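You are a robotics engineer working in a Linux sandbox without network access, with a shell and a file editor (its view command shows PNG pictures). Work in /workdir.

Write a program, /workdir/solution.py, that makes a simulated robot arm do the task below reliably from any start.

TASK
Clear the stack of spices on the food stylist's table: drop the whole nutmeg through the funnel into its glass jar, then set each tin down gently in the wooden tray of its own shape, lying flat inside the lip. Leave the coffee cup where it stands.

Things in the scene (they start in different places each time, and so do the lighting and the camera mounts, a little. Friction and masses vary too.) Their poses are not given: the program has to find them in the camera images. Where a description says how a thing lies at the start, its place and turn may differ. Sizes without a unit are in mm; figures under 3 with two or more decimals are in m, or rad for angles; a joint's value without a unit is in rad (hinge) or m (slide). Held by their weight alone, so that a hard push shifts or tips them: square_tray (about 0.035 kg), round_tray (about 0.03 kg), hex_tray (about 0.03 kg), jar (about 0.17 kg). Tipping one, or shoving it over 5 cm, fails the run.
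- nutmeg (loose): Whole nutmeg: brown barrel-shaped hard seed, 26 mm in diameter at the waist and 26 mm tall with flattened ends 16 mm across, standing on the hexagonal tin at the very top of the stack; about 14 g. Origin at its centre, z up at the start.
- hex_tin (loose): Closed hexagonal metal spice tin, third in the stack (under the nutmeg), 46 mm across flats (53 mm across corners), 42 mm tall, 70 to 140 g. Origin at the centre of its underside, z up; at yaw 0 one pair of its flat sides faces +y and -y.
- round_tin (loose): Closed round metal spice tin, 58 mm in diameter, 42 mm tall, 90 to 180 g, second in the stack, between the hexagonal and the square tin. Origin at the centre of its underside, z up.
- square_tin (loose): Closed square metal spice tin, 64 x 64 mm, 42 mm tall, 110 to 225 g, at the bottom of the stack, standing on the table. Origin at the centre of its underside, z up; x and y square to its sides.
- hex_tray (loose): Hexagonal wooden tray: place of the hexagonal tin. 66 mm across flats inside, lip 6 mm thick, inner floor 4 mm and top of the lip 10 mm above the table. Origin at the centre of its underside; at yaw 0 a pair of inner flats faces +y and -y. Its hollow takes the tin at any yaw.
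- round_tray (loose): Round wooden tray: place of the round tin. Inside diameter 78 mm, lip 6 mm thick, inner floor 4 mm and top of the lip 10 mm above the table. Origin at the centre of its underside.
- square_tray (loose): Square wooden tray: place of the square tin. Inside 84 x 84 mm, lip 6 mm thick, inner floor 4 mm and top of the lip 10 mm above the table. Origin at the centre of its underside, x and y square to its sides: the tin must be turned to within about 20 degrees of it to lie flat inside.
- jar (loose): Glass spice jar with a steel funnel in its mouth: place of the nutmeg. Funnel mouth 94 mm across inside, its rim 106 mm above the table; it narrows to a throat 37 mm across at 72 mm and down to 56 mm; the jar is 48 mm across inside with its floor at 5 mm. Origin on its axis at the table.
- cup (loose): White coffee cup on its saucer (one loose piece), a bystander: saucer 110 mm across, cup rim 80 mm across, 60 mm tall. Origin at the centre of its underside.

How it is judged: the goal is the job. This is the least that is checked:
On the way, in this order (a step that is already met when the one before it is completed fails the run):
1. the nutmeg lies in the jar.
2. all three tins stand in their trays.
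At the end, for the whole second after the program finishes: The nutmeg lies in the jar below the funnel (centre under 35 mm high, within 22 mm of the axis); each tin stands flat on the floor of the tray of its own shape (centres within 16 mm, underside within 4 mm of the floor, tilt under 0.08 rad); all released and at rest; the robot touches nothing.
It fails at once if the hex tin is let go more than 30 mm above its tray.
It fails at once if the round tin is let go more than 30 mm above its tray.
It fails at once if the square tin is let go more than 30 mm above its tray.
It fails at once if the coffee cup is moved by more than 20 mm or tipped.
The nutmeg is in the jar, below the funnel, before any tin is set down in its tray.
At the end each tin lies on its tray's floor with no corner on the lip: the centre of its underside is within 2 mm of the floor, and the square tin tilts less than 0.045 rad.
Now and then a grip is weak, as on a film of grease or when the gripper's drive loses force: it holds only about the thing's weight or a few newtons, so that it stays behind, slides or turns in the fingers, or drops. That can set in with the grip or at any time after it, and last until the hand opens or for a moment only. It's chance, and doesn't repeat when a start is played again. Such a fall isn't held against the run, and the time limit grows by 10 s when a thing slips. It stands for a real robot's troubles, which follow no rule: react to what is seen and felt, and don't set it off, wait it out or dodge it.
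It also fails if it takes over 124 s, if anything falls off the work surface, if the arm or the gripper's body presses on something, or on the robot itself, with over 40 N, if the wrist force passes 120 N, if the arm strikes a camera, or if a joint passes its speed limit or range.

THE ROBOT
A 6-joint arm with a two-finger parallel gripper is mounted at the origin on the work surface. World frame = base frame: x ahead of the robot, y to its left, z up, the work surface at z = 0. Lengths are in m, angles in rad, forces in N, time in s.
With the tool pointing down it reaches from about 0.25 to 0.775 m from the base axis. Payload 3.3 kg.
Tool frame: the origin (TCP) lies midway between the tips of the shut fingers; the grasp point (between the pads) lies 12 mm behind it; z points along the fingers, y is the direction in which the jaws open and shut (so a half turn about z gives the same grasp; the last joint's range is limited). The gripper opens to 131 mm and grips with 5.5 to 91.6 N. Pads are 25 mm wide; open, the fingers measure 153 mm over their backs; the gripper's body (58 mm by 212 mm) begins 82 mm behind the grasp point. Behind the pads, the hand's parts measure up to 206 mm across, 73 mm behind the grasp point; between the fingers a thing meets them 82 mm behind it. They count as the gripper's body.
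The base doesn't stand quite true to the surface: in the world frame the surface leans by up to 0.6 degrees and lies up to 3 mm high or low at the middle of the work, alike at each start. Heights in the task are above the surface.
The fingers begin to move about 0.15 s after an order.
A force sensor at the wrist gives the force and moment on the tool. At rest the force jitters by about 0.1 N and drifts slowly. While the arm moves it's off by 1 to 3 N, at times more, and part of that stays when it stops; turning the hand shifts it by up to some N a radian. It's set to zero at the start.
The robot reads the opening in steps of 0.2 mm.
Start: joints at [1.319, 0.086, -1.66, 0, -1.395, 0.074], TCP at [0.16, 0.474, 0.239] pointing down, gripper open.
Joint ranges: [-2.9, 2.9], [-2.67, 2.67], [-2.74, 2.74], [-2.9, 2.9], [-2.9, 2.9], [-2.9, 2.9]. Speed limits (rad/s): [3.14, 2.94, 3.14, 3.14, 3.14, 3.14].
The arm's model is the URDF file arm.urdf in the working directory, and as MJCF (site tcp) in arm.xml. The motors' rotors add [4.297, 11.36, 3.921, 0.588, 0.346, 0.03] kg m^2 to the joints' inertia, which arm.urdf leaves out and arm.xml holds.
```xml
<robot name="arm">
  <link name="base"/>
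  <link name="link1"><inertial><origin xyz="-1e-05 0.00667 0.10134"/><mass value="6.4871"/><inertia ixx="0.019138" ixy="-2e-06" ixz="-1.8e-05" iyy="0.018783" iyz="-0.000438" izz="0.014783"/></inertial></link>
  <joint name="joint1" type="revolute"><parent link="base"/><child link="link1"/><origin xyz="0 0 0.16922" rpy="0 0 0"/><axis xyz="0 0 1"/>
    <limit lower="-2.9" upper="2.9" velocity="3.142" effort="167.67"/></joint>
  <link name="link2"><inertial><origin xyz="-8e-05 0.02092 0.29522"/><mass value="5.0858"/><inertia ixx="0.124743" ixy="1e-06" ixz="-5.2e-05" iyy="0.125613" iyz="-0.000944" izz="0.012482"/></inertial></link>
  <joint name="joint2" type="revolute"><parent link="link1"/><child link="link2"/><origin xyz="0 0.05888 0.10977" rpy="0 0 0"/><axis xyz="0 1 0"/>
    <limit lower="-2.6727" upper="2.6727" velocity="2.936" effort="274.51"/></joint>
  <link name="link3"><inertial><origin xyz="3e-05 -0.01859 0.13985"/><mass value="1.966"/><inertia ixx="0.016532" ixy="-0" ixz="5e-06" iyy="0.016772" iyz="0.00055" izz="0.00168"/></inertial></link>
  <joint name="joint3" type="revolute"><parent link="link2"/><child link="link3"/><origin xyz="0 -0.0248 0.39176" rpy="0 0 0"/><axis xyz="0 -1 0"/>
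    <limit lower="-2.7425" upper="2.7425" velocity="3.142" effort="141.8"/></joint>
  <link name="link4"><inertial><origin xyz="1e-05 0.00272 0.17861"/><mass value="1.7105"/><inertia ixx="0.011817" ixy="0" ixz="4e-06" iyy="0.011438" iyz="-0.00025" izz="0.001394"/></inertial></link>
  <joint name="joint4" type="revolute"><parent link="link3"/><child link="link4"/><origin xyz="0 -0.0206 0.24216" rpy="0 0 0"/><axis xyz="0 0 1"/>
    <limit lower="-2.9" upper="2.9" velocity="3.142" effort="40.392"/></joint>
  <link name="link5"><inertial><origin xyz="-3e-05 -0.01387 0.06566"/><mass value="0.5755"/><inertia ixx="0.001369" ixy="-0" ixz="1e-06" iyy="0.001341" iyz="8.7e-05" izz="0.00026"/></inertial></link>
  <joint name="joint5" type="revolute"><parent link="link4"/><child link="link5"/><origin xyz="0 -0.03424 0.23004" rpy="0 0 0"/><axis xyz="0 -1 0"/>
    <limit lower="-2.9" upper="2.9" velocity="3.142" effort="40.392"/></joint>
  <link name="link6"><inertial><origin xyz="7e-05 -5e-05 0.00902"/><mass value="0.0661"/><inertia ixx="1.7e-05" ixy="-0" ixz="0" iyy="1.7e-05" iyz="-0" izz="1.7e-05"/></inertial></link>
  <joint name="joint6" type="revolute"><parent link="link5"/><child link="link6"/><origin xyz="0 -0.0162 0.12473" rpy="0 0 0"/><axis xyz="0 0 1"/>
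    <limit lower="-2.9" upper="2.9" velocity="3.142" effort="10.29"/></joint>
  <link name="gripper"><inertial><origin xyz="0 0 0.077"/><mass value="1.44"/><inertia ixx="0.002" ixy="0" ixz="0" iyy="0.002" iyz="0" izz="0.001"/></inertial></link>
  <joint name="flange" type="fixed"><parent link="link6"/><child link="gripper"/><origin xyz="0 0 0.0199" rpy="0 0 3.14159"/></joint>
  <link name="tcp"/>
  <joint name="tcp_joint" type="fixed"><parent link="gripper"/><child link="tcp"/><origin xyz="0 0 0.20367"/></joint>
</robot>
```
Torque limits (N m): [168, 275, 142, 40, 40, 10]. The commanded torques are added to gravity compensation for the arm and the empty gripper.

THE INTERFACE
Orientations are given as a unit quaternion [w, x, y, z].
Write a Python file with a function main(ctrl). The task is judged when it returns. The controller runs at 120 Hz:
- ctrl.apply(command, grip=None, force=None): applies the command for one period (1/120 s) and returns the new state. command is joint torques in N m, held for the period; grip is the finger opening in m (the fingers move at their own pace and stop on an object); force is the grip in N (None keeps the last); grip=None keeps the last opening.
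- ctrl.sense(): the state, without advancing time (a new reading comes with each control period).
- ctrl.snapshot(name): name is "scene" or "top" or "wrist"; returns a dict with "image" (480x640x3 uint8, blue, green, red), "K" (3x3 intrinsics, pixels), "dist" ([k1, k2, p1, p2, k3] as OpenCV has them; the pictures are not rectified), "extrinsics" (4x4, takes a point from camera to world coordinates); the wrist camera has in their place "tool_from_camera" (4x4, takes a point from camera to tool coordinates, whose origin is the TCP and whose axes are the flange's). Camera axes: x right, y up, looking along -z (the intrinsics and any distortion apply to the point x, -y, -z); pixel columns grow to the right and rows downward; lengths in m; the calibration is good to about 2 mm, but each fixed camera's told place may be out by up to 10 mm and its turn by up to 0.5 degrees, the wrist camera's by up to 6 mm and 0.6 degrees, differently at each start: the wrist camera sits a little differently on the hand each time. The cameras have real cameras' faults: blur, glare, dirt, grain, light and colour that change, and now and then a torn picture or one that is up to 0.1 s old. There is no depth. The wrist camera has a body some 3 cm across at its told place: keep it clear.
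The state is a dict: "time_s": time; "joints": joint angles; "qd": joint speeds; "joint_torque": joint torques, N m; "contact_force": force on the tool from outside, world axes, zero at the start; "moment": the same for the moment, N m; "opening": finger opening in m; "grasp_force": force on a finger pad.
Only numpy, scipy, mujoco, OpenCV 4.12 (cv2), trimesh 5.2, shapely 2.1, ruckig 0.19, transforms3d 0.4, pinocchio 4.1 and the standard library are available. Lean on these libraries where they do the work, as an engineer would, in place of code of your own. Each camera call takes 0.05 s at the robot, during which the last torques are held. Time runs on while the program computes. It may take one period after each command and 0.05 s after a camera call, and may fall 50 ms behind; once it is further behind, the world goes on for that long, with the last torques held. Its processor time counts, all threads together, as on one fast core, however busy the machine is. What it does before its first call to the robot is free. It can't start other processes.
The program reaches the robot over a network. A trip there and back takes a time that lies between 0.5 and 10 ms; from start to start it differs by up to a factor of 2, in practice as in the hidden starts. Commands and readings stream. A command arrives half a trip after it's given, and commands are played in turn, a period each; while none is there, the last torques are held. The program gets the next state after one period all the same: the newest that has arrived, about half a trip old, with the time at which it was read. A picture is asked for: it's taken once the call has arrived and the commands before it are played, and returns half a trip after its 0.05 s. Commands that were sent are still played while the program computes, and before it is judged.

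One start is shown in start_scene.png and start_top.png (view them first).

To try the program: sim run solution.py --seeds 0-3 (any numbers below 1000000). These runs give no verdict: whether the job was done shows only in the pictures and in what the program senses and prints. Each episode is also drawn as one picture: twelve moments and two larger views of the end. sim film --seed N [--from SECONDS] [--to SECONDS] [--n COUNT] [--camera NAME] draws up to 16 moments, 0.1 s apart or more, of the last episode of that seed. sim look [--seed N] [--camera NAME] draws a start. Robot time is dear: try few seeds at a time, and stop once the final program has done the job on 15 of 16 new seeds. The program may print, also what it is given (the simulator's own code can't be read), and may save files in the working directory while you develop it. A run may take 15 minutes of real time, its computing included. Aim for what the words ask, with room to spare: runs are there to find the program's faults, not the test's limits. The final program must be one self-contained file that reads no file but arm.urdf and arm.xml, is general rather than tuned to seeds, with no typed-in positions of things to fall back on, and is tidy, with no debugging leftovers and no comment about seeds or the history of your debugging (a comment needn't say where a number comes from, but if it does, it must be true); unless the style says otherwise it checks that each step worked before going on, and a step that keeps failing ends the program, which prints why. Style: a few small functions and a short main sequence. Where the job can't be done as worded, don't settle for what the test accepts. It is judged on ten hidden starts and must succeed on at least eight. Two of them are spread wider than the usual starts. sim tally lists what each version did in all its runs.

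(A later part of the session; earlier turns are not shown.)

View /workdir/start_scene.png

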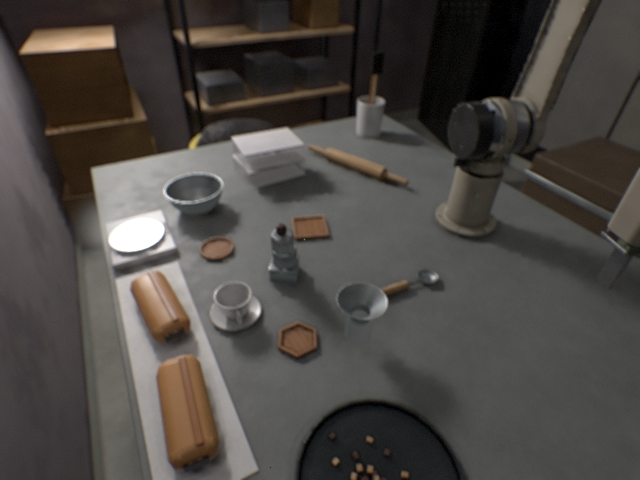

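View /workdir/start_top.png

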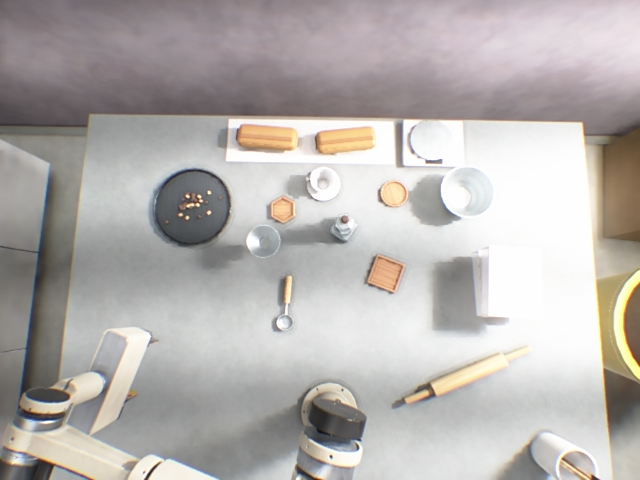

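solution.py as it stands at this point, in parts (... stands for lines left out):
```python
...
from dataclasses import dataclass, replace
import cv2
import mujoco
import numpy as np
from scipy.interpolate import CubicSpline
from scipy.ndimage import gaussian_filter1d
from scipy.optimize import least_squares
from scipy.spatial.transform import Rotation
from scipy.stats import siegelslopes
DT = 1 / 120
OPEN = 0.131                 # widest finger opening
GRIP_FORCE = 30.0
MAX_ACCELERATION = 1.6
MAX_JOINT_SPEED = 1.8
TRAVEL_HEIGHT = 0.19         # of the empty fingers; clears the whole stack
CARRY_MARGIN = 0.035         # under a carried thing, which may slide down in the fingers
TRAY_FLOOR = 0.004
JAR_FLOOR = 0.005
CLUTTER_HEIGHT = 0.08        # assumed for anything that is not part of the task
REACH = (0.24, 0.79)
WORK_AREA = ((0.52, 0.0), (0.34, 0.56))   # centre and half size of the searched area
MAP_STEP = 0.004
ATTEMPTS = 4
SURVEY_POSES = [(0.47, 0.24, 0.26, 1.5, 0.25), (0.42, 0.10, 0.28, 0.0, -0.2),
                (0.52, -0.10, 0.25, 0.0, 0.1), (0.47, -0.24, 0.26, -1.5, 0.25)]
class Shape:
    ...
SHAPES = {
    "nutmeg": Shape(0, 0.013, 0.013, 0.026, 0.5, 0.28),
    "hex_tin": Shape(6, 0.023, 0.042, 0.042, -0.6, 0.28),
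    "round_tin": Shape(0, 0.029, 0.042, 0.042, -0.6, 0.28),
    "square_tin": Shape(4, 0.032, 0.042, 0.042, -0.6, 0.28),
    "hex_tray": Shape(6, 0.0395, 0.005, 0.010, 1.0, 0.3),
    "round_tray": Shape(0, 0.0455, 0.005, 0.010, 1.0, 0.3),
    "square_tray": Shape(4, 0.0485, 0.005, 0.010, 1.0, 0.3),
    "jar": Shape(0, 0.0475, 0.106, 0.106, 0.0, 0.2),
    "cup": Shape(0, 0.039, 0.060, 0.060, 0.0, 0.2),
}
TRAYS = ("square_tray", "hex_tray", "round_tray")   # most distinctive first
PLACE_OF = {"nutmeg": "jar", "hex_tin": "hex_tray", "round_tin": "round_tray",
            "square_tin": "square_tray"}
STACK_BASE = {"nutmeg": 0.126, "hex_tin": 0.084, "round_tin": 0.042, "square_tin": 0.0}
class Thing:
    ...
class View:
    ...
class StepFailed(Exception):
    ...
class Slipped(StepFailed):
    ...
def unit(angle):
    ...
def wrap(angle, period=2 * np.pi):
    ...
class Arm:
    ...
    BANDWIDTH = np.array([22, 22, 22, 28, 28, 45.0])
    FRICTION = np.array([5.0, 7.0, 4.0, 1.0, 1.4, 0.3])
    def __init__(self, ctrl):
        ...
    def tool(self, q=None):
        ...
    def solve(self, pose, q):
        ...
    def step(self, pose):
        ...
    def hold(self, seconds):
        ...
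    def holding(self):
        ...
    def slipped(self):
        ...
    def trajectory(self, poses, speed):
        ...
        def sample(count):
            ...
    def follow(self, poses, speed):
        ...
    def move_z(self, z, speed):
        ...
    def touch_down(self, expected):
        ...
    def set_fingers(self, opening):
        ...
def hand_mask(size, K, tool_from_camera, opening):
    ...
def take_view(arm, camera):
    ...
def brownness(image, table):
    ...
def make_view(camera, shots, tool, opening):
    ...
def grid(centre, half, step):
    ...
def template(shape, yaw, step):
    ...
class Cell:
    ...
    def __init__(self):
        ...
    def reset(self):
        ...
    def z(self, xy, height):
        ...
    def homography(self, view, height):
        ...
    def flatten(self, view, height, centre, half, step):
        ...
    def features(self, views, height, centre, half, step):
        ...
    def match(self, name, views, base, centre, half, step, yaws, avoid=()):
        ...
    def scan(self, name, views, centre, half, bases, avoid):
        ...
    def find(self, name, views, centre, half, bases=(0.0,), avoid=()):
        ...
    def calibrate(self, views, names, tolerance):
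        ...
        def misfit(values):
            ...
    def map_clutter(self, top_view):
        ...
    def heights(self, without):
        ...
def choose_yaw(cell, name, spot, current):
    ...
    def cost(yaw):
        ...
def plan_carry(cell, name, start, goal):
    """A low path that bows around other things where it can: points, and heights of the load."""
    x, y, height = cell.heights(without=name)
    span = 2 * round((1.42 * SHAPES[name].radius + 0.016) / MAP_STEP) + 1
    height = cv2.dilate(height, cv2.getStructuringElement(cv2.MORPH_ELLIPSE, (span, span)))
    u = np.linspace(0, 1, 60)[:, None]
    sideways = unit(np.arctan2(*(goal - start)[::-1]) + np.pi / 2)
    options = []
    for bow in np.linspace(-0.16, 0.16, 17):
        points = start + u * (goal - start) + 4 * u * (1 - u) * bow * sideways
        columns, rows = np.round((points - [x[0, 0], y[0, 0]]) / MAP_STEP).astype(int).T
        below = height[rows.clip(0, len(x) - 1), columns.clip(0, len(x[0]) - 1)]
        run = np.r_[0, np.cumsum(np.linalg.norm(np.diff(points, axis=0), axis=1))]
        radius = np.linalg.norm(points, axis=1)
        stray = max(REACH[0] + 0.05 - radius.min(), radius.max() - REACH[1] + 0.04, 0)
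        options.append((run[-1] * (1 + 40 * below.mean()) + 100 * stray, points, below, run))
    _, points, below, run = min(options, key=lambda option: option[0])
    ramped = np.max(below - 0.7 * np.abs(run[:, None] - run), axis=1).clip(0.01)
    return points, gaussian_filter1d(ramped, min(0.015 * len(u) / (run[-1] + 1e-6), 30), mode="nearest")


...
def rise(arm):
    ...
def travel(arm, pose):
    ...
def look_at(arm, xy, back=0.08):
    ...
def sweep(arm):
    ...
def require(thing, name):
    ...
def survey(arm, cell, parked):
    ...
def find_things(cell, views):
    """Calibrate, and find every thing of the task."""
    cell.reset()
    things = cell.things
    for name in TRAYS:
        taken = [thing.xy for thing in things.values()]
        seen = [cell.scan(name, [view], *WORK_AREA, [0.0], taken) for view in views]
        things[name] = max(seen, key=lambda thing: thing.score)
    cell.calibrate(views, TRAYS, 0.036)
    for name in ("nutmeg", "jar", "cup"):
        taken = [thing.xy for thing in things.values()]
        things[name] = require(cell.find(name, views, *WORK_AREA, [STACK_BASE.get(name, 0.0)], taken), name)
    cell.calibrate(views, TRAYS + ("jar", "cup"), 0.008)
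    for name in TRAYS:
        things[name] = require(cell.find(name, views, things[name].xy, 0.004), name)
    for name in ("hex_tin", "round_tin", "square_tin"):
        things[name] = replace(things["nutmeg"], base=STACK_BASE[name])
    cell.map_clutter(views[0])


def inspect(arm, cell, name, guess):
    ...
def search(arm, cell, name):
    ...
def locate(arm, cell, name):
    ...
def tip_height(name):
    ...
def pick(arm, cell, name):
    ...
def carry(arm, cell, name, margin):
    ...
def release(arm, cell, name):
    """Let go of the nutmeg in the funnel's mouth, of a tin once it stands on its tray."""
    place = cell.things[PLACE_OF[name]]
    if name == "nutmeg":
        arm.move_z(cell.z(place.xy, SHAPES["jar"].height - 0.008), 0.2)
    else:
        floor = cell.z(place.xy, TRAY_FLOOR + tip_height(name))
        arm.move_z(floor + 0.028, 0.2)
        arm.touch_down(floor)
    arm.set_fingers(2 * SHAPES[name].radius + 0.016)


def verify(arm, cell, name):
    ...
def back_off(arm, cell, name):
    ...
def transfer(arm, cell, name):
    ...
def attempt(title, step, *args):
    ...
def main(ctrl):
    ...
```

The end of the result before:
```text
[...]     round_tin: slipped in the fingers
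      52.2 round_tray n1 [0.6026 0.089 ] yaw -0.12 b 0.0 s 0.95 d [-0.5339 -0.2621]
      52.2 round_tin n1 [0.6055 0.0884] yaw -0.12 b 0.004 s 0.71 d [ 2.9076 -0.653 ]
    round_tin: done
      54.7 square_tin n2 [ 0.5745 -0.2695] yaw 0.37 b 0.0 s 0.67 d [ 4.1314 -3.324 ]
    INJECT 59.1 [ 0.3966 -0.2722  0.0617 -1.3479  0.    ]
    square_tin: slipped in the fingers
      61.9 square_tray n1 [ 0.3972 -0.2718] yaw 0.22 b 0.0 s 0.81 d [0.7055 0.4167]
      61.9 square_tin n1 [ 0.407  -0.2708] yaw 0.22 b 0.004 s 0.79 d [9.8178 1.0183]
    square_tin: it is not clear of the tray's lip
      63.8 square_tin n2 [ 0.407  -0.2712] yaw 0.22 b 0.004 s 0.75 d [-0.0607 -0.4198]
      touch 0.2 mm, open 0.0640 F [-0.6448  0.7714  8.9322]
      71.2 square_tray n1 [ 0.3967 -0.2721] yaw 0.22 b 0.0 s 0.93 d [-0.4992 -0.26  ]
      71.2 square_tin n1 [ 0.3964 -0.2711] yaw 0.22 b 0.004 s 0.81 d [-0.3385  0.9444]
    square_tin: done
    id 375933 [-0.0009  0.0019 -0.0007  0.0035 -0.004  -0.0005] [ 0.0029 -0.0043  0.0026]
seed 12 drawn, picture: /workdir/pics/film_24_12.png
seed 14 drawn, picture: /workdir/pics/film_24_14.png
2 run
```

```bash
cd /workdir; python3 - <<'E'
s=open('solution.py').read()
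def rep(a,b):
    global s
    assert s.count(a)==1,a
    s=s.replace(a,b)
rep("arm.move_z(floor + 0.028, 0.2)","arm.move_z(floor + 0.033, 0.2)   # room for a tin that has slid down to the fingertips")
rep("""        run = np.r_[0,""","""        below[0] = max(below[0], cell.things[name].base)
        run = np.r_[0,""")
rep("""    for name in ("nutmeg", "jar", "cup"):
        taken = [thing.xy for thing in things.values()]
        things[name] = require(cell.find(name, views, *WORK_AREA, [STACK_BASE.get(name, 0.0)], taken), name)
""","""    for name in ("jar", "cup"):
        taken = [thing.xy for thing in things.values()]
        things[name] = require(cell.find(name, views, *WORK_AREA, avoid=taken), name)
""")
rep("""    for name in ("hex_tin", "round_tin", "square_tin"):
        things[name] = replace(things["nutmeg"], base=STACK_BASE[name])
""","""    taken = [thing.xy for thing in things.values()]
    stack = cell.scan("nutmeg", views, *WORK_AREA, [STACK_BASE["nutmeg"]], taken)
    for name, base in STACK_BASE.items():   # each is confirmed from close by before it is picked
        things[name] = replace(stack, base=base)
""")
open('solution.py','w').write(s)
E
cat -n solution.py; awk 'length>110{print FILENAME":"FNR": "length}' solution.py
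```

```text
     1	"""Clear the spice stack: the nutmeg through the funnel, then each tin into its tray.
     2	
     3	Things are found by projecting pictures onto a level plane at the height of a known
     4	outline and matching that outline against the edges there. The trays double as
     5	landmarks for calibrating the cameras and the table's plane.
     6	
     7	A tool pose is [x, y, z, yaw, pitch], pitch 0 pointing down. Units: m, rad, N, s.
     8	"""
     9	from dataclasses import dataclass, replace
    10	
    11	import cv2
    12	import mujoco
    13	import numpy as np
    14	from scipy.interpolate import CubicSpline
    15	from scipy.ndimage import gaussian_filter1d
    16	from scipy.optimize import least_squares
    17	from scipy.spatial.transform import Rotation
    18	from scipy.stats import siegelslopes
    19	
    20	DT = 1 / 120
    21	OPEN = 0.131                 # widest finger opening
    22	GRIP_FORCE = 30.0
    23	MAX_ACCELERATION = 1.6
    24	MAX_JOINT_SPEED = 1.8
    25	TRAVEL_HEIGHT = 0.19         # of the empty fingers; clears the whole stack
    26	CARRY_MARGIN = 0.035         # under a carried thing, which may slide down in the fingers
    27	TRAY_FLOOR = 0.004
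    28	JAR_FLOOR = 0.005
    29	CLUTTER_HEIGHT = 0.08        # assumed for anything that is not part of the task
    30	REACH = (0.24, 0.79)
    31	WORK_AREA = ((0.52, 0.0), (0.34, 0.56))   # centre and half size of the searched area
    32	MAP_STEP = 0.004
    33	ATTEMPTS = 4
    34	SURVEY_POSES = [(0.47, 0.24, 0.26, 1.5, 0.25), (0.42, 0.10, 0.28, 0.0, -0.2),
    35	                (0.52, -0.10, 0.25, 0.0, 0.1), (0.47, -0.24, 0.26, -1.5, 0.25)]
    36	
    37	
    38	@dataclass(frozen=True)
    39	class Shape:
    40	    sides: int               # 0 for a circle
    41	    radius: float            # of the outline, to the flats
    42	    level: float             # height of the outline above the underside
    43	    height: float
    44	    colour: float            # weight of brownness in its score; negative if it must not be brown
    45	    min_score: float
    46	
    47	
    48	SHAPES = {
    49	    "nutmeg": Shape(0, 0.013, 0.013, 0.026, 0.5, 0.28),
    50	    "hex_tin": Shape(6, 0.023, 0.042, 0.042, -0.6, 0.28),
    51	    "round_tin": Shape(0, 0.029, 0.042, 0.042, -0.6, 0.28),
    52	    "square_tin": Shape(4, 0.032, 0.042, 0.042, -0.6, 0.28),
    53	    "hex_tray": Shape(6, 0.0395, 0.005, 0.010, 1.0, 0.3),
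    54	    "round_tray": Shape(0, 0.0455, 0.005, 0.010, 1.0, 0.3),
    55	    "square_tray": Shape(4, 0.0485, 0.005, 0.010, 1.0, 0.3),
    56	    "jar": Shape(0, 0.0475, 0.106, 0.106, 0.0, 0.2),
    57	    "cup": Shape(0, 0.039, 0.060, 0.060, 0.0, 0.2),
    58	}
    59	TRAYS = ("square_tray", "hex_tray", "round_tray")   # most distinctive first
    60	PLACE_OF = {"nutmeg": "jar", "hex_tin": "hex_tray", "round_tin": "round_tray",
    61	            "square_tin": "square_tray"}
    62	STACK_BASE = {"nutmeg": 0.126, "hex_tin": 0.084, "round_tin": 0.042, "square_tin": 0.0}
    63	
    64	
    65	@dataclass
    66	class Thing:
    67	    xy: np.ndarray
    68	    yaw: float               # direction that one of its flats faces
    69	    base: float              # height of its underside above the table
    70	    score: float
    71	
    72	
    73	@dataclass
    74	class View:
    75	    camera: str
    76	    layers: np.ndarray       # per pixel: log brightness, brownness, usable or not
    77	    K: np.ndarray
    78	    mount: np.ndarray        # world from the frame the camera is fixed to
    79	    told: np.ndarray         # that frame from the camera, as told
    80	
    81	
    82	class StepFailed(Exception):
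    83	    pass
    84	
    85	
    86	class Slipped(StepFailed):
    87	    pass
    88	
    89	
    90	def unit(angle):
    91	    return np.array([np.cos(angle), np.sin(angle)])
    92	
    93	
    94	def wrap(angle, period=2 * np.pi):
    95	    return (angle + period / 2) % period - period / 2
    96	
    97	
    98	# ---------------------------------------------------------------- motion
    99	
   100	class Arm:
   101	    """Computed-torque tracking of tool poses."""
   102	    BANDWIDTH = np.array([22, 22, 22, 28, 28, 45.0])
   103	    FRICTION = np.array([5.0, 7.0, 4.0, 1.0, 1.4, 0.3])
   104	
   105	    def __init__(self, ctrl):
   106	        self.model = mujoco.MjModel.from_xml_path("arm.xml")
   107	        self.model.opt.gravity[:] = 0
   108	        self.data = mujoco.MjData(self.model)
   109	        self.ctrl, self.state = ctrl, ctrl.sense()
   110	        self.grip, self.gripped = OPEN, 0.0   # the ordered opening; the width the fingers shut on
   111	        tool = self.tool()
   112	        self.pose = np.r_[tool[:3, 3], np.arctan2(tool[1, 0], tool[0, 0]), 0]
   113	        self.q = self.solve(self.pose, self.state["joints"])
   114	        self.qd, self.integral = np.zeros(6), np.zeros(6)
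   115	
   116	    def tool(self, q=None):
   117	        self.data.qpos[:] = self.state["joints"] if q is None else q
   118	        mujoco.mj_kinematics(self.model, self.data)
   119	        frame = np.eye(4)
   120	        frame[:3, :3] = self.data.site_xmat[0].reshape(3, 3)
   121	        frame[:3, 3] = self.data.site_xpos[0]
   122	        return frame
   123	
   124	    def solve(self, pose, q):
   125	        """Inverse kinematics from the nearby joint angles q."""
   126	        turn = Rotation.from_euler("ZYX", [pose[3], pose[4], np.pi]).as_matrix()
   127	        jac = np.zeros((6, 6))
   128	        for _ in range(2):
   129	            tool = self.tool(q)
   130	            mujoco.mj_comPos(self.model, self.data)
   131	            mujoco.mj_jacSite(self.model, self.data, jac[:3], jac[3:], 0)
   132	            error = np.r_[pose[:3] - tool[:3, 3], cv2.Rodrigues(turn @ tool[:3, :3].T)[0].ravel()]
   133	            q = q + np.linalg.solve(jac.T @ jac + 1e-5 * np.eye(6), jac.T @ error)
   134	        return q
   135	
   136	    def step(self, pose):
   137	        q = self.solve(pose, self.q)
   138	        qd = (q - self.q) / DT
   139	        error = self.q - DT * self.qd - self.state["joints"]   # readings lag by about a period
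   140	        w = self.BANDWIDTH
   141	        self.integral += 0.2 * w ** 3 * error * DT
   142	        self.data.qpos[:], self.data.qvel[:] = self.state["joints"], qd
   143	        self.data.qacc[:] = (np.clip((qd - self.qd) / DT, -15, 15) + w ** 2 * error
   144	                             + 1.6 * w * (self.qd - self.state["qd"]) + self.integral)
   145	        mujoco.mj_inverse(self.model, self.data)
   146	        torque = self.data.qfrc_inverse + self.FRICTION * np.tanh(qd / 0.02)
   147	        self.pose, self.q, self.qd = np.array(pose), q, qd
   148	        self.state = self.ctrl.apply(torque, grip=self.grip, force=GRIP_FORCE)
   149	
   150	    def hold(self, seconds):
   151	        for _ in range(round(seconds / DT)):
   152	            self.step(self.pose)
   153	
   154	    def holding(self):
   155	        return self.gripped > 0.012
   156	
   157	    def slipped(self):
   158	        return self.holding() and abs(self.state["opening"] - self.gripped) > 0.003
   159	
   160	    def trajectory(self, poses, speed):
   161	        """One pose per period along a spline through poses, from rest to rest."""
   162	        spans = np.linalg.norm(np.diff(poses, axis=0) * [1, 1, 1, 0.05, 0.05], axis=1) + 1e-6
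   163	        spline = CubicSpline(np.r_[0, np.cumsum(spans)] / spans.sum(), poses)
   164	
   165	        def sample(count):
   166	            u = np.linspace(0, 1, count + 1)
   167	            return spline(u ** 3 * (10 - 15 * u + 6 * u ** 2))
   168	
   169	        draft, joints = sample(25), [self.q]
   170	        for pose in draft[1:]:
   171	            joints.append(self.solve(pose, joints[-1]))
   172	        step, change = (np.linalg.norm(np.diff(draft[:, :3], n, axis=0), axis=1).max() for n in (1, 2))
   173	        seconds = 25 * max(step / speed, np.sqrt(change / MAX_ACCELERATION),
   174	                           np.abs(np.diff(joints, axis=0)).max() / MAX_JOINT_SPEED)
   175	        return sample(round(max(seconds, 0.3) / DT))[1:]
   176	
   177	    def follow(self, poses, speed):
   178	        """Run smoothly through poses; brake and raise on a bump or when the load is lost."""
   179	        free, force = self.state["contact_force"], np.zeros(3)
   180	        for pose in self.trajectory(poses, speed):
   181	            stride = pose - self.pose
   182	            self.step(pose)
   183	            force += 0.5 * (self.state["contact_force"] - free - force)
   184	            bumped = np.linalg.norm(force) > 15 and force @ stride[:3] < 0
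   185	            if bumped or self.slipped():
   186	                for share in np.linspace(1, -1, 12) if bumped else np.linspace(1, 0, 24):
   187	                    self.step(self.pose + share * stride)
   188	                self.hold(0.1)
   189	                raise StepFailed("bumped into something") if bumped else Slipped("slipped in the fingers")
   190	
   191	    def move_z(self, z, speed):
   192	        self.follow([self.pose, np.r_[self.pose[:2], z, self.pose[3:]]], speed)
   193	
   194	    def touch_down(self, expected):
   195	        """Sink ever more slowly until the load is borne; an early contact has to be a firm one."""
   196	        self.hold(0.1)
   197	        free, load, speed = self.state["contact_force"][2], 0.0, 0.0
   198	        while self.pose[2] > expected - 0.007:
   199	            if self.slipped():
   200	                raise Slipped("slipped in the fingers")
   201	            gap = self.pose[2] - expected
   202	            firm = 3.5 if gap < 0.006 else 9.0
   203	            load += 0.5 * (self.state["contact_force"][2] - free - load)
   204	            wanted = 0.0 if load > firm else np.interp(gap, [0.004, 0.012], [0.007, 0.02])
   205	            speed += 0.25 * (wanted - speed)
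   206	            self.step(self.pose - [0, 0, speed * DT, 0, 0])
   207	            if load > firm and speed < 0.001:
   208	                break
   209	
   210	    def set_fingers(self, opening):
   211	        """Order an opening and wait until the fingers have stopped."""
   212	        self.grip, before = opening, np.inf
   213	        self.hold(0.25)
   214	        for _ in range(25):
   215	            if abs(self.state["opening"] - before) < 0.0003:
   216	                break
   217	            before = self.state["opening"]
   218	            self.hold(0.1)
   219	        self.gripped = self.state["opening"] if opening == 0 else 0.0
   220	
   221	
   222	# ---------------------------------------------------------------- vision
   223	
   224	def hand_mask(size, K, tool_from_camera, opening):
   225	    """1 where the wrist camera sees past the hand."""
   226	    mask = np.ones(size, np.float32)
   227	    inner, outer = opening / 2 - 0.004, opening / 2 + 0.018
   228	    for xs, ys, zs in [((-0.027, 0.027), (-0.2, 0.2), (-0.11, -0.094)),
   229	                       ((-0.018, 0.018), (inner, outer), (-0.09, 0.003)),
   230	                       ((-0.018, 0.018), (-outer, -inner), (-0.09, 0.003))]:
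   231	        corners = np.array([(x, y, z) for x in xs for y in ys for z in zs])
   232	        seen = (corners - tool_from_camera[:3, 3]) @ tool_from_camera[:3, :3] * [1, -1, -1] @ K.T
   233	        cv2.fillConvexPoly(mask, cv2.convexHull((seen[:, :2] / seen[:, 2:]).astype(np.int32)), 0)
   234	    return mask
   235	
   236	
   237	def take_view(arm, camera):
   238	    """The median of three pictures, taken at rest so that a stale or torn one does no harm."""
   239	    arm.hold(0.2)
   240	    shots = []
   241	    for _ in range(3):
   242	        shots.append(arm.ctrl.snapshot(camera))
   243	        arm.state = arm.ctrl.sense()
   244	        arm.hold(2 * DT)
   245	    return make_view(camera, shots, arm.tool(), arm.state["opening"])
   246	
   247	
   248	def brownness(image, table):
   249	    """0 to 1: how far a pixel's red exceeds that of the greys in the sample of table pixels."""
   250	    blue, green, red = table[table[:, 0] > 0].T
   251	    ranks = np.percentile(green, [0, 3, 7, 14, 25, 40, 60, 80, 95])
   252	    bands = [(green >= low) & (green <= high) for low, high in zip(ranks, ranks[1:])]
   253	    line = siegelslopes([np.median(red[band]) for band in bands], [np.median(blue[band]) for band in bands])
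   254	    offset = float(np.clip(line.intercept, 0, 10))   # the channels' black levels differ
   255	    grey = np.median((red - offset) / blue) * image[..., 0] + offset
   256	    dark = 0.2 * np.median(red) + 1
   257	    redness = cv2.GaussianBlur(np.log((image[..., 2] + dark) / (grey + dark)), (0, 0), 0.8)
   258	    strongest = cv2.dilate(cv2.blur(redness, (3, 3)), np.ones((15, 15))).clip(0.28)
   259	    return np.clip(redness / strongest / 0.3 - 1, 0, 1)
   260	
   261	
   262	def make_view(camera, shots, tool, opening):
   263	    a, b, c = (shot["image"] for shot in shots)
   264	    image = np.maximum(np.minimum(a, b), np.minimum(np.maximum(a, b), c)).astype(np.float32)
   265	    K, wrist = shots[0]["K"], camera == "wrist"
   266	    told = shots[0]["tool_from_camera" if wrist else "extrinsics"]
   267	    usable = hand_mask(a.shape[:2], K, told, opening) if wrist else np.ones(a.shape[:2], np.float32)
   268	    table = cv2.blur(image, (3, 3))[40 if wrist else 170:300:3, 100:540:3].reshape(-1, 3)
   269	    light = image.mean(axis=2)
   270	    light = np.log(light + 0.15 * np.median(table) + 1)
   271	    layers = cv2.undistort(np.dstack([light, brownness(image, table), usable]), K, shots[0]["dist"])
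   272	    return View(camera, layers, K, tool if wrist else np.eye(4), told)
   273	
   274	
   275	def grid(centre, half, step):
   276	    """World x (along columns) and y (along rows) of a map's cells."""
   277	    counts = np.round(np.broadcast_to(half, 2) / step).astype(int)
   278	    return np.meshgrid(*(c + step * np.arange(-n, n + 1) for c, n in zip(centre, counts)))
   279	
   280	
   281	def template(shape, yaw, step):
   282	    """What shape should look like in a feature map (see Cell.features)."""
   283	    x, y = grid((0, 0), shape.radius * (1.42 if shape.sides else 1) + 0.008, step)
   284	    angle = normal = np.arctan2(y, x)
   285	    if shape.sides:
   286	        normal = angle - wrap(angle - yaw, 2 * np.pi / shape.sides)
   287	    radius = np.hypot(x, y) * np.cos(angle - normal)
   288	    out = radius - shape.radius
   289	    edge = np.exp(-0.5 * (out / (0.8 * step)) ** 2)
   290	    side = -out * np.exp(-0.5 * (out / 0.003) ** 2)
   291	    inside, around = side.clip(0) / side.clip(0).sum(), side.clip(max=0) / side.clip(max=0).sum()
   292	    edge *= min(1 - shape.colour, 1) / edge.sum()
   293	    colour = shape.colour * (inside - around if shape.colour > 0 else (out < 0) / np.sum(out < 0))
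   294	    return np.dstack([edge * np.cos(2 * normal), edge * np.sin(2 * normal), colour]).astype(np.float32)
   295	
< truncated lines 296-383 >
..., 0.005]
   384	        start = np.array([self.things[name].xy for name in names])
   385	
   386	        def misfit(values):
   387	            wrist, top, self.plane = np.split(values[:15] * spread, [6, 12])
   388	            self.correction = {"wrist": wrist, "top": top}
   389	            for name, xy in zip(names, start + 0.001 * values[15:].reshape(-1, 2)):
   390	                self.things[name].xy = xy
   391	            errors = []
   392	            for view, index, pixel, noise in sightings:
   393	                x, y, w = np.linalg.solve(self.homography(view, SHAPES[names[index]].level), pixel)
   394	                errors.extend(([x / w, y / w] - self.things[names[index]].xy) / noise)
   395	            return np.r_[values[:15], np.arcsinh(errors)]   # arcsinh tames the outliers
   396	
   397	        fit = least_squares(misfit, np.zeros(15 + start.size), ftol=1e-3, max_nfev=30)
   398	        if len(sightings) < 2 * len(names) or np.median(np.abs(misfit(fit.x)[15:])) > 1.5:
   399	            raise StepFailed("the cameras do not agree on where things are")
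   400	
   401	    def map_clutter(self, top_view):
   402	        """Sharp edges in the top view that belong to no known thing count as clutter."""
   403	        light = self.flatten(top_view, CLUTTER_HEIGHT / 2, *WORK_AREA, MAP_STEP)[0]
   404	        self.clutter = np.abs(cv2.GaussianBlur(light, (0, 0), 0.7) - cv2.GaussianBlur(light, (0, 0), 1.4)) > 0.03
   405	        x, y = grid(*WORK_AREA, MAP_STEP)
   406	        for thing in self.things.values():
   407	            self.clutter &= np.hypot(x - thing.xy[0], y - thing.xy[1]) > 0.075
   408	
   409	    def heights(self, without):
   410	        """Cell coordinates and heights of all that stands on the table, but for one thing."""
   411	        x, y = grid(*WORK_AREA, MAP_STEP)
   412	        height = self.clutter * CLUTTER_HEIGHT
   413	        for name, thing in self.things.items():
   414	            if name != without:
   415	                shape = SHAPES[name]
   416	                radius = 0.055 if name == "cup" else shape.radius / np.cos(np.pi / (shape.sides or np.inf))
   417	                inside = np.hypot(x - thing.xy[0], y - thing.xy[1]) < radius
   418	                height = np.maximum(height, inside * (thing.base + shape.height))
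   419	        return x, y, height
   420	
   421	
   422	# ---------------------------------------------------------------- planning
   423	
   424	def choose_yaw(cell, name, spot, current):
   425	    """Tool yaw, jaws square to the spot's flats, that keeps the hand clearest of other things."""
   426	    x, y, height = cell.heights(without=name)
   427	    dx, dy, height = x[height > 0] - spot.xy[0], y[height > 0] - spot.xy[1], height[height > 0]
   428	    tip = spot.base + 0.005
   429	
   430	    def cost(yaw):
   431	        across = np.abs(dx * np.cos(yaw) + dy * np.sin(yaw))
   432	        along = np.abs(dy * np.cos(yaw) - dx * np.sin(yaw))
   433	        body = np.hypot(np.maximum(across - 0.029, 0), np.maximum(along - 0.106, 0))
   434	        fingers = np.hypot(np.maximum(across - 0.013, 0), np.maximum(along - SHAPES[name].radius - 0.023, 0))
   435	        risk = np.maximum(np.maximum(height - tip - 0.06, 0) * np.maximum(1 - body / 0.03, 0),
   436	                          np.maximum(height - tip, 0) * np.maximum(1 - fingers / 0.01, 0))
   437	        return risk.max() + 0.002 * abs(yaw - current)
   438	
   439	    bearing = np.arctan2(spot.xy[1], spot.xy[0])
   440	    flats = np.linspace(0, 2 * np.pi, SHAPES[name].sides or 24, endpoint=False)
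   441	    turns = wrap(spot.yaw + flats + np.pi / 2 - bearing)
   442	    return min(bearing + turns[np.abs(turns) < 1.9], key=cost)
   443	
   444	
   445	def plan_carry(cell, name, start, goal):
   446	    """A low path that bows around other things where it can: points, and heights of the load."""
   447	    x, y, height = cell.heights(without=name)
   448	    span = 2 * round((1.42 * SHAPES[name].radius + 0.016) / MAP_STEP) + 1
   449	    height = cv2.dilate(height, cv2.getStructuringElement(cv2.MORPH_ELLIPSE, (span, span)))
   450	    u = np.linspace(0, 1, 60)[:, None]
   451	    sideways = unit(np.arctan2(*(goal - start)[::-1]) + np.pi / 2)
   452	    options = []
   453	    for bow in np.linspace(-0.16, 0.16, 17):
   454	        points = start + u * (goal - start) + 4 * u * (1 - u) * bow * sideways
   455	        columns, rows = np.round((points - [x[0, 0], y[0, 0]]) / MAP_STEP).astype(int).T
   456	        below = height[rows.clip(0, len(x) - 1), columns.clip(0, len(x[0]) - 1)]
   457	        below[0] = max(below[0], cell.things[name].base)
   458	        run = np.r_[0, np.cumsum(np.linalg.norm(np.diff(points, axis=0), axis=1))]
   459	        radius = np.linalg.norm(points, axis=1)
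   460	        stray = max(REACH[0] + 0.05 - radius.min(), radius.max() - REACH[1] + 0.04, 0)
   461	        options.append((run[-1] * (1 + 40 * below.mean()) + 100 * stray, points, below, run))
   462	    _, points, below, run = min(options, key=lambda option: option[0])
   463	    ramped = np.max(below - 0.7 * np.abs(run[:, None] - run), axis=1).clip(0.01)
   464	    return points, gaussian_filter1d(ramped, min(0.015 * len(u) / (run[-1] + 1e-6), 30), mode="nearest")
   465	
   466	
   467	# ---------------------------------------------------------------- steps
   468	
   469	def rise(arm):
   470	    if arm.pose[2] < TRAVEL_HEIGHT - 0.001:
   471	        arm.move_z(TRAVEL_HEIGHT, 0.4)
   472	
   473	
   474	def travel(arm, pose):
   475	    """Move the empty hand to pose on an arc about the base, above everything."""
   476	    rise(arm)
   477	    polar = [[np.hypot(*p[:2]), np.arctan2(p[1], p[0]), *p[2:]] for p in (arm.pose, pose)]
   478	    arm.follow([[*radius * unit(bearing), *rest] for radius, bearing, *rest in np.linspace(*polar, 8)], 0.6)
   479	
   480	
   481	def look_at(arm, xy, back=0.08):
   482	    """A wrist view with the fingers drawn back from xy; by default the camera is straight above it."""
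   483	    bearing = np.arctan2(xy[1], xy[0])
   484	    yaw = bearing + np.clip(arm.pose[3] - bearing, -1.4, 1.4)
   485	    spot = xy - back * unit(yaw)
   486	    spot *= np.clip(np.linalg.norm(spot), REACH[0] + 0.02, REACH[1] - 0.03) / np.linalg.norm(spot)
   487	    rise(arm)
   488	    arm.grip = OPEN
   489	    travel(arm, [*spot, TRAVEL_HEIGHT, yaw, 0])
   490	    return take_view(arm, "wrist")
   491	
   492	
   493	def sweep(arm):
   494	    """Wrist views of the whole work area, starting at the nearer end."""
   495	    views = []
   496	    for pose in SURVEY_POSES[::1 if arm.pose[1] > 0 else -1]:
   497	        travel(arm, pose)
   498	        views.append(take_view(arm, "wrist"))
   499	    return views
   500	
   501	
   502	def require(thing, name):
   503	    if thing is None:
   504	        raise StepFailed(f"cannot find the {name}")
   505	    return thing
   506	
   507	
   508	def survey(arm, cell, parked):
   509	    """A top view with the arm parked aside, then a sweep with the wrist camera."""
   510	    travel(arm, parked)
   511	    find_things(cell, [take_view(arm, "top")] + sweep(arm))
   512	
   513	
   514	def find_things(cell, views):
   515	    """Calibrate, and find every thing of the task."""
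   516	    cell.reset()
   517	    things = cell.things
   518	    for name in TRAYS:
   519	        taken = [thing.xy for thing in things.values()]
   520	        seen = [cell.scan(name, [view], *WORK_AREA, [0.0], taken) for view in views]
   521	        things[name] = max(seen, key=lambda thing: thing.score)
   522	    cell.calibrate(views, TRAYS, 0.036)
   523	    for name in ("jar", "cup"):
   524	        taken = [thing.xy for thing in things.values()]
   525	        things[name] = require(cell.find(name, views, *WORK_AREA, avoid=taken), name)
   526	    cell.calibrate(views, TRAYS + ("jar", "cup"), 0.008)
   527	    for name in TRAYS:
   528	        things[name] = require(cell.find(name, views, things[name].xy, 0.004), name)
   529	    taken = [thing.xy for thing in things.values()]
   530	    stack = cell.scan("nutmeg", views, *WORK_AREA, [STACK_BASE["nutmeg"]], taken)
   531	    for name, base in STACK_BASE.items():   # each is confirmed from close by before it is picked
   532	        things[name] = replace(stack, base=base)
   533	    cell.map_clutter(views[0])
   534	
   535	
   536	def inspect(arm, cell, name, guess):
   537	    """Find a thing near guess in two close views, whose parallax confirms its height."""
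   538	    views = [look_at(arm, guess.xy), look_at(arm, guess.xy, back=0.0)]
   539	    return cell.find(name, views, guess.xy, 0.03, [guess.base])
   540	
   541	
   542	def search(arm, cell, name):
   543	    """Sweep the table for a lost thing and confirm the best candidates from close by."""
   544	    bases = [base for base in STACK_BASE.values() if base <= STACK_BASE[name]]
   545	    views, avoid = sweep(arm), [cell.things["jar"].xy, cell.things["cup"].xy]
   546	    for _ in range(3):
   547	        rough = cell.scan(name, views, *WORK_AREA, bases, avoid)
   548	        thing = inspect(arm, cell, name, rough)
   549	        if thing:
   550	            return thing
   551	        avoid.append(rough.xy)
   552	    raise StepFailed(f"cannot find the {name}, or it is not standing upright")
   553	
   554	
   555	def locate(arm, cell, name):
   556	    """Look closely where the thing was last seen; failing that, search the table."""
   557	    last = cell.things.pop(name, None)
   558	    return (last and inspect(arm, cell, name, last)) or search(arm, cell, name)
   559	
   560	
   561	def tip_height(name):
   562	    """How far above a thing's underside the fingertips grip it."""
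   563	    return 0.007 if name == "nutmeg" else 0.014
   564	
   565	
   566	def pick(arm, cell, name):
   567	    thing, width = locate(arm, cell, name), 2 * SHAPES[name].radius
   568	    if not REACH[0] < np.linalg.norm(thing.xy) < REACH[1]:
   569	        raise StepFailed("it is out of reach")
   570	    yaw = choose_yaw(cell, name, thing, arm.pose[3])
   571	    arm.grip = width + 0.024
   572	    travel(arm, [*thing.xy, TRAVEL_HEIGHT, yaw, 0])
   573	    arm.move_z(cell.z(thing.xy, thing.base + tip_height(name)), 0.25)
   574	    arm.set_fingers(0.0)
   575	    gripped = arm.gripped
   576	    if abs(gripped - width) > 0.009:
   577	        arm.set_fingers(max(gripped, width) + 0.016)
   578	        raise StepFailed(f"the fingers shut to {gripped:.3f} m, not {width:.3f} m")
   579	    cell.things[name] = thing
   580	
   581	
   582	def carry(arm, cell, name, margin):
   583	    place = cell.things[PLACE_OF[name]]
   584	    points, heights = plan_carry(cell, name, arm.pose[:2], place.xy)
   585	    z = [cell.z(xy, height + margin + tip_height(name)) for xy, height in zip(points, heights)]
   586	    goal = replace(place, base=SHAPES["jar"].height if name == "nutmeg" else TRAY_FLOOR)
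   587	    yaws = np.linspace(arm.pose[3], choose_yaw(cell, name, goal, arm.pose[3]), len(z))
   588	    arm.move_z(z[0], 0.2)
   589	    arm.follow(np.c_[points, z, yaws, np.zeros(len(z))], 0.3)
   590	
   591	
   592	def release(arm, cell, name):
   593	    """Let go of the nutmeg in the funnel's mouth, of a tin once it stands on its tray."""
   594	    place = cell.things[PLACE_OF[name]]
   595	    if name == "nutmeg":
   596	        arm.move_z(cell.z(place.xy, SHAPES["jar"].height - 0.008), 0.2)
   597	    else:
   598	        floor = cell.z(place.xy, TRAY_FLOOR + tip_height(name))
   599	        arm.move_z(floor + 0.033, 0.2)   # room for a tin that has slid down to the fingertips
   600	        arm.touch_down(floor)
   601	    arm.set_fingers(2 * SHAPES[name].radius + 0.016)
   602	
   603	
   604	def verify(arm, cell, name):
   605	    """Look down the funnel for the nutmeg, or check that the tin lies inside its tray's lip."""
   606	    place_name, shape = PLACE_OF[name], SHAPES[name]
   607	    view = look_at(arm, cell.things[place_name].xy)
   608	    place = require(cell.find(place_name, [view], cell.things[place_name].xy, 0.08), place_name)
   609	    cell.things[place_name] = place
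   610	    if name == "nutmeg":
   611	        if cell.find(name, [view], place.xy, 0.012, [JAR_FLOOR]) is None:
   612	            raise StepFailed("it is not in the jar")
   613	        cell.things.pop(name, None)
   614	        return
   615	    tin = cell.find(name, [view], place.xy, 0.04, [TRAY_FLOOR])
   616	    if tin is None:
   617	        raise StepFailed("it is not in its tray")
   618	    cell.things[name] = tin
   619	    offset = np.linalg.norm(tin.xy - place.xy)
   620	    if shape.sides:
   621	        flats = place.yaw + np.linspace(0, 2 * np.pi, shape.sides, endpoint=False)
   622	        twist = abs(wrap(tin.yaw - place.yaw, 2 * np.pi / shape.sides))
   623	        offset = np.max((tin.xy - place.xy) @ unit(flats)) + shape.radius * np.tan(np.pi / shape.sides) * twist
   624	    if offset > 0.0045:   # half the play: a tin on the lip leans inward and so looks better centred
   625	        raise StepFailed("it is not clear of the tray's lip")
   626	
   627	
   628	def back_off(arm, cell, name):
   629	    """After a slip, get clear of what fell and feel whether the fingers still hold it."""
   630	    arm.gripped = 0.0
   631	    arm.move_z(arm.pose[2] + 0.025, 0.2)
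   632	    arm.set_fingers(0.0)
   633	    if arm.holding():
   634	        raise StepFailed("it is still in the fingers")
   635	    if np.linalg.norm(arm.pose[:2] - cell.things[name].xy) > 0.02:
   636	        del cell.things[name]   # it did not fall back to where it stood
   637	
   638	
   639	def transfer(arm, cell, name):
   640	    """Take one thing to its place; if it is still in hand from a failed try, carry it higher."""
   641	    margin = 2 * CARRY_MARGIN if arm.holding() else CARRY_MARGIN
   642	    if not arm.holding():
   643	        pick(arm, cell, name)
   644	    try:
   645	        carry(arm, cell, name, margin)
   646	        release(arm, cell, name)
   647	    except Slipped as reason:
   648	        print(f"{name}: {reason}")
   649	        back_off(arm, cell, name)
   650	    verify(arm, cell, name)
   651	
   652	
   653	def attempt(title, step, *args):
   654	    for _ in range(ATTEMPTS):
   655	        try:
   656	            step(*args)
   657	            print(f"{title}: done")
   658	            return
   659	        except StepFailed as reason:
   660	            print(f"{title}: {reason}")
   661	    raise StepFailed(f"{title} failed {ATTEMPTS} times")
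   662	
   663	
   664	def main(ctrl):
   665	    arm, cell = Arm(ctrl), Cell()
   666	    try:
   667	        attempt("survey", survey, arm, cell, arm.pose)
   668	        for name in PLACE_OF:
   669	            attempt(name, transfer, arm, cell, name)
   670	    except StepFailed as reason:
   671	        print(f"Giving up: {reason}")
   672	    arm.hold(0.3)
solution.py:324: 111
solution.py:404: 113
solution.py:623: 111
```

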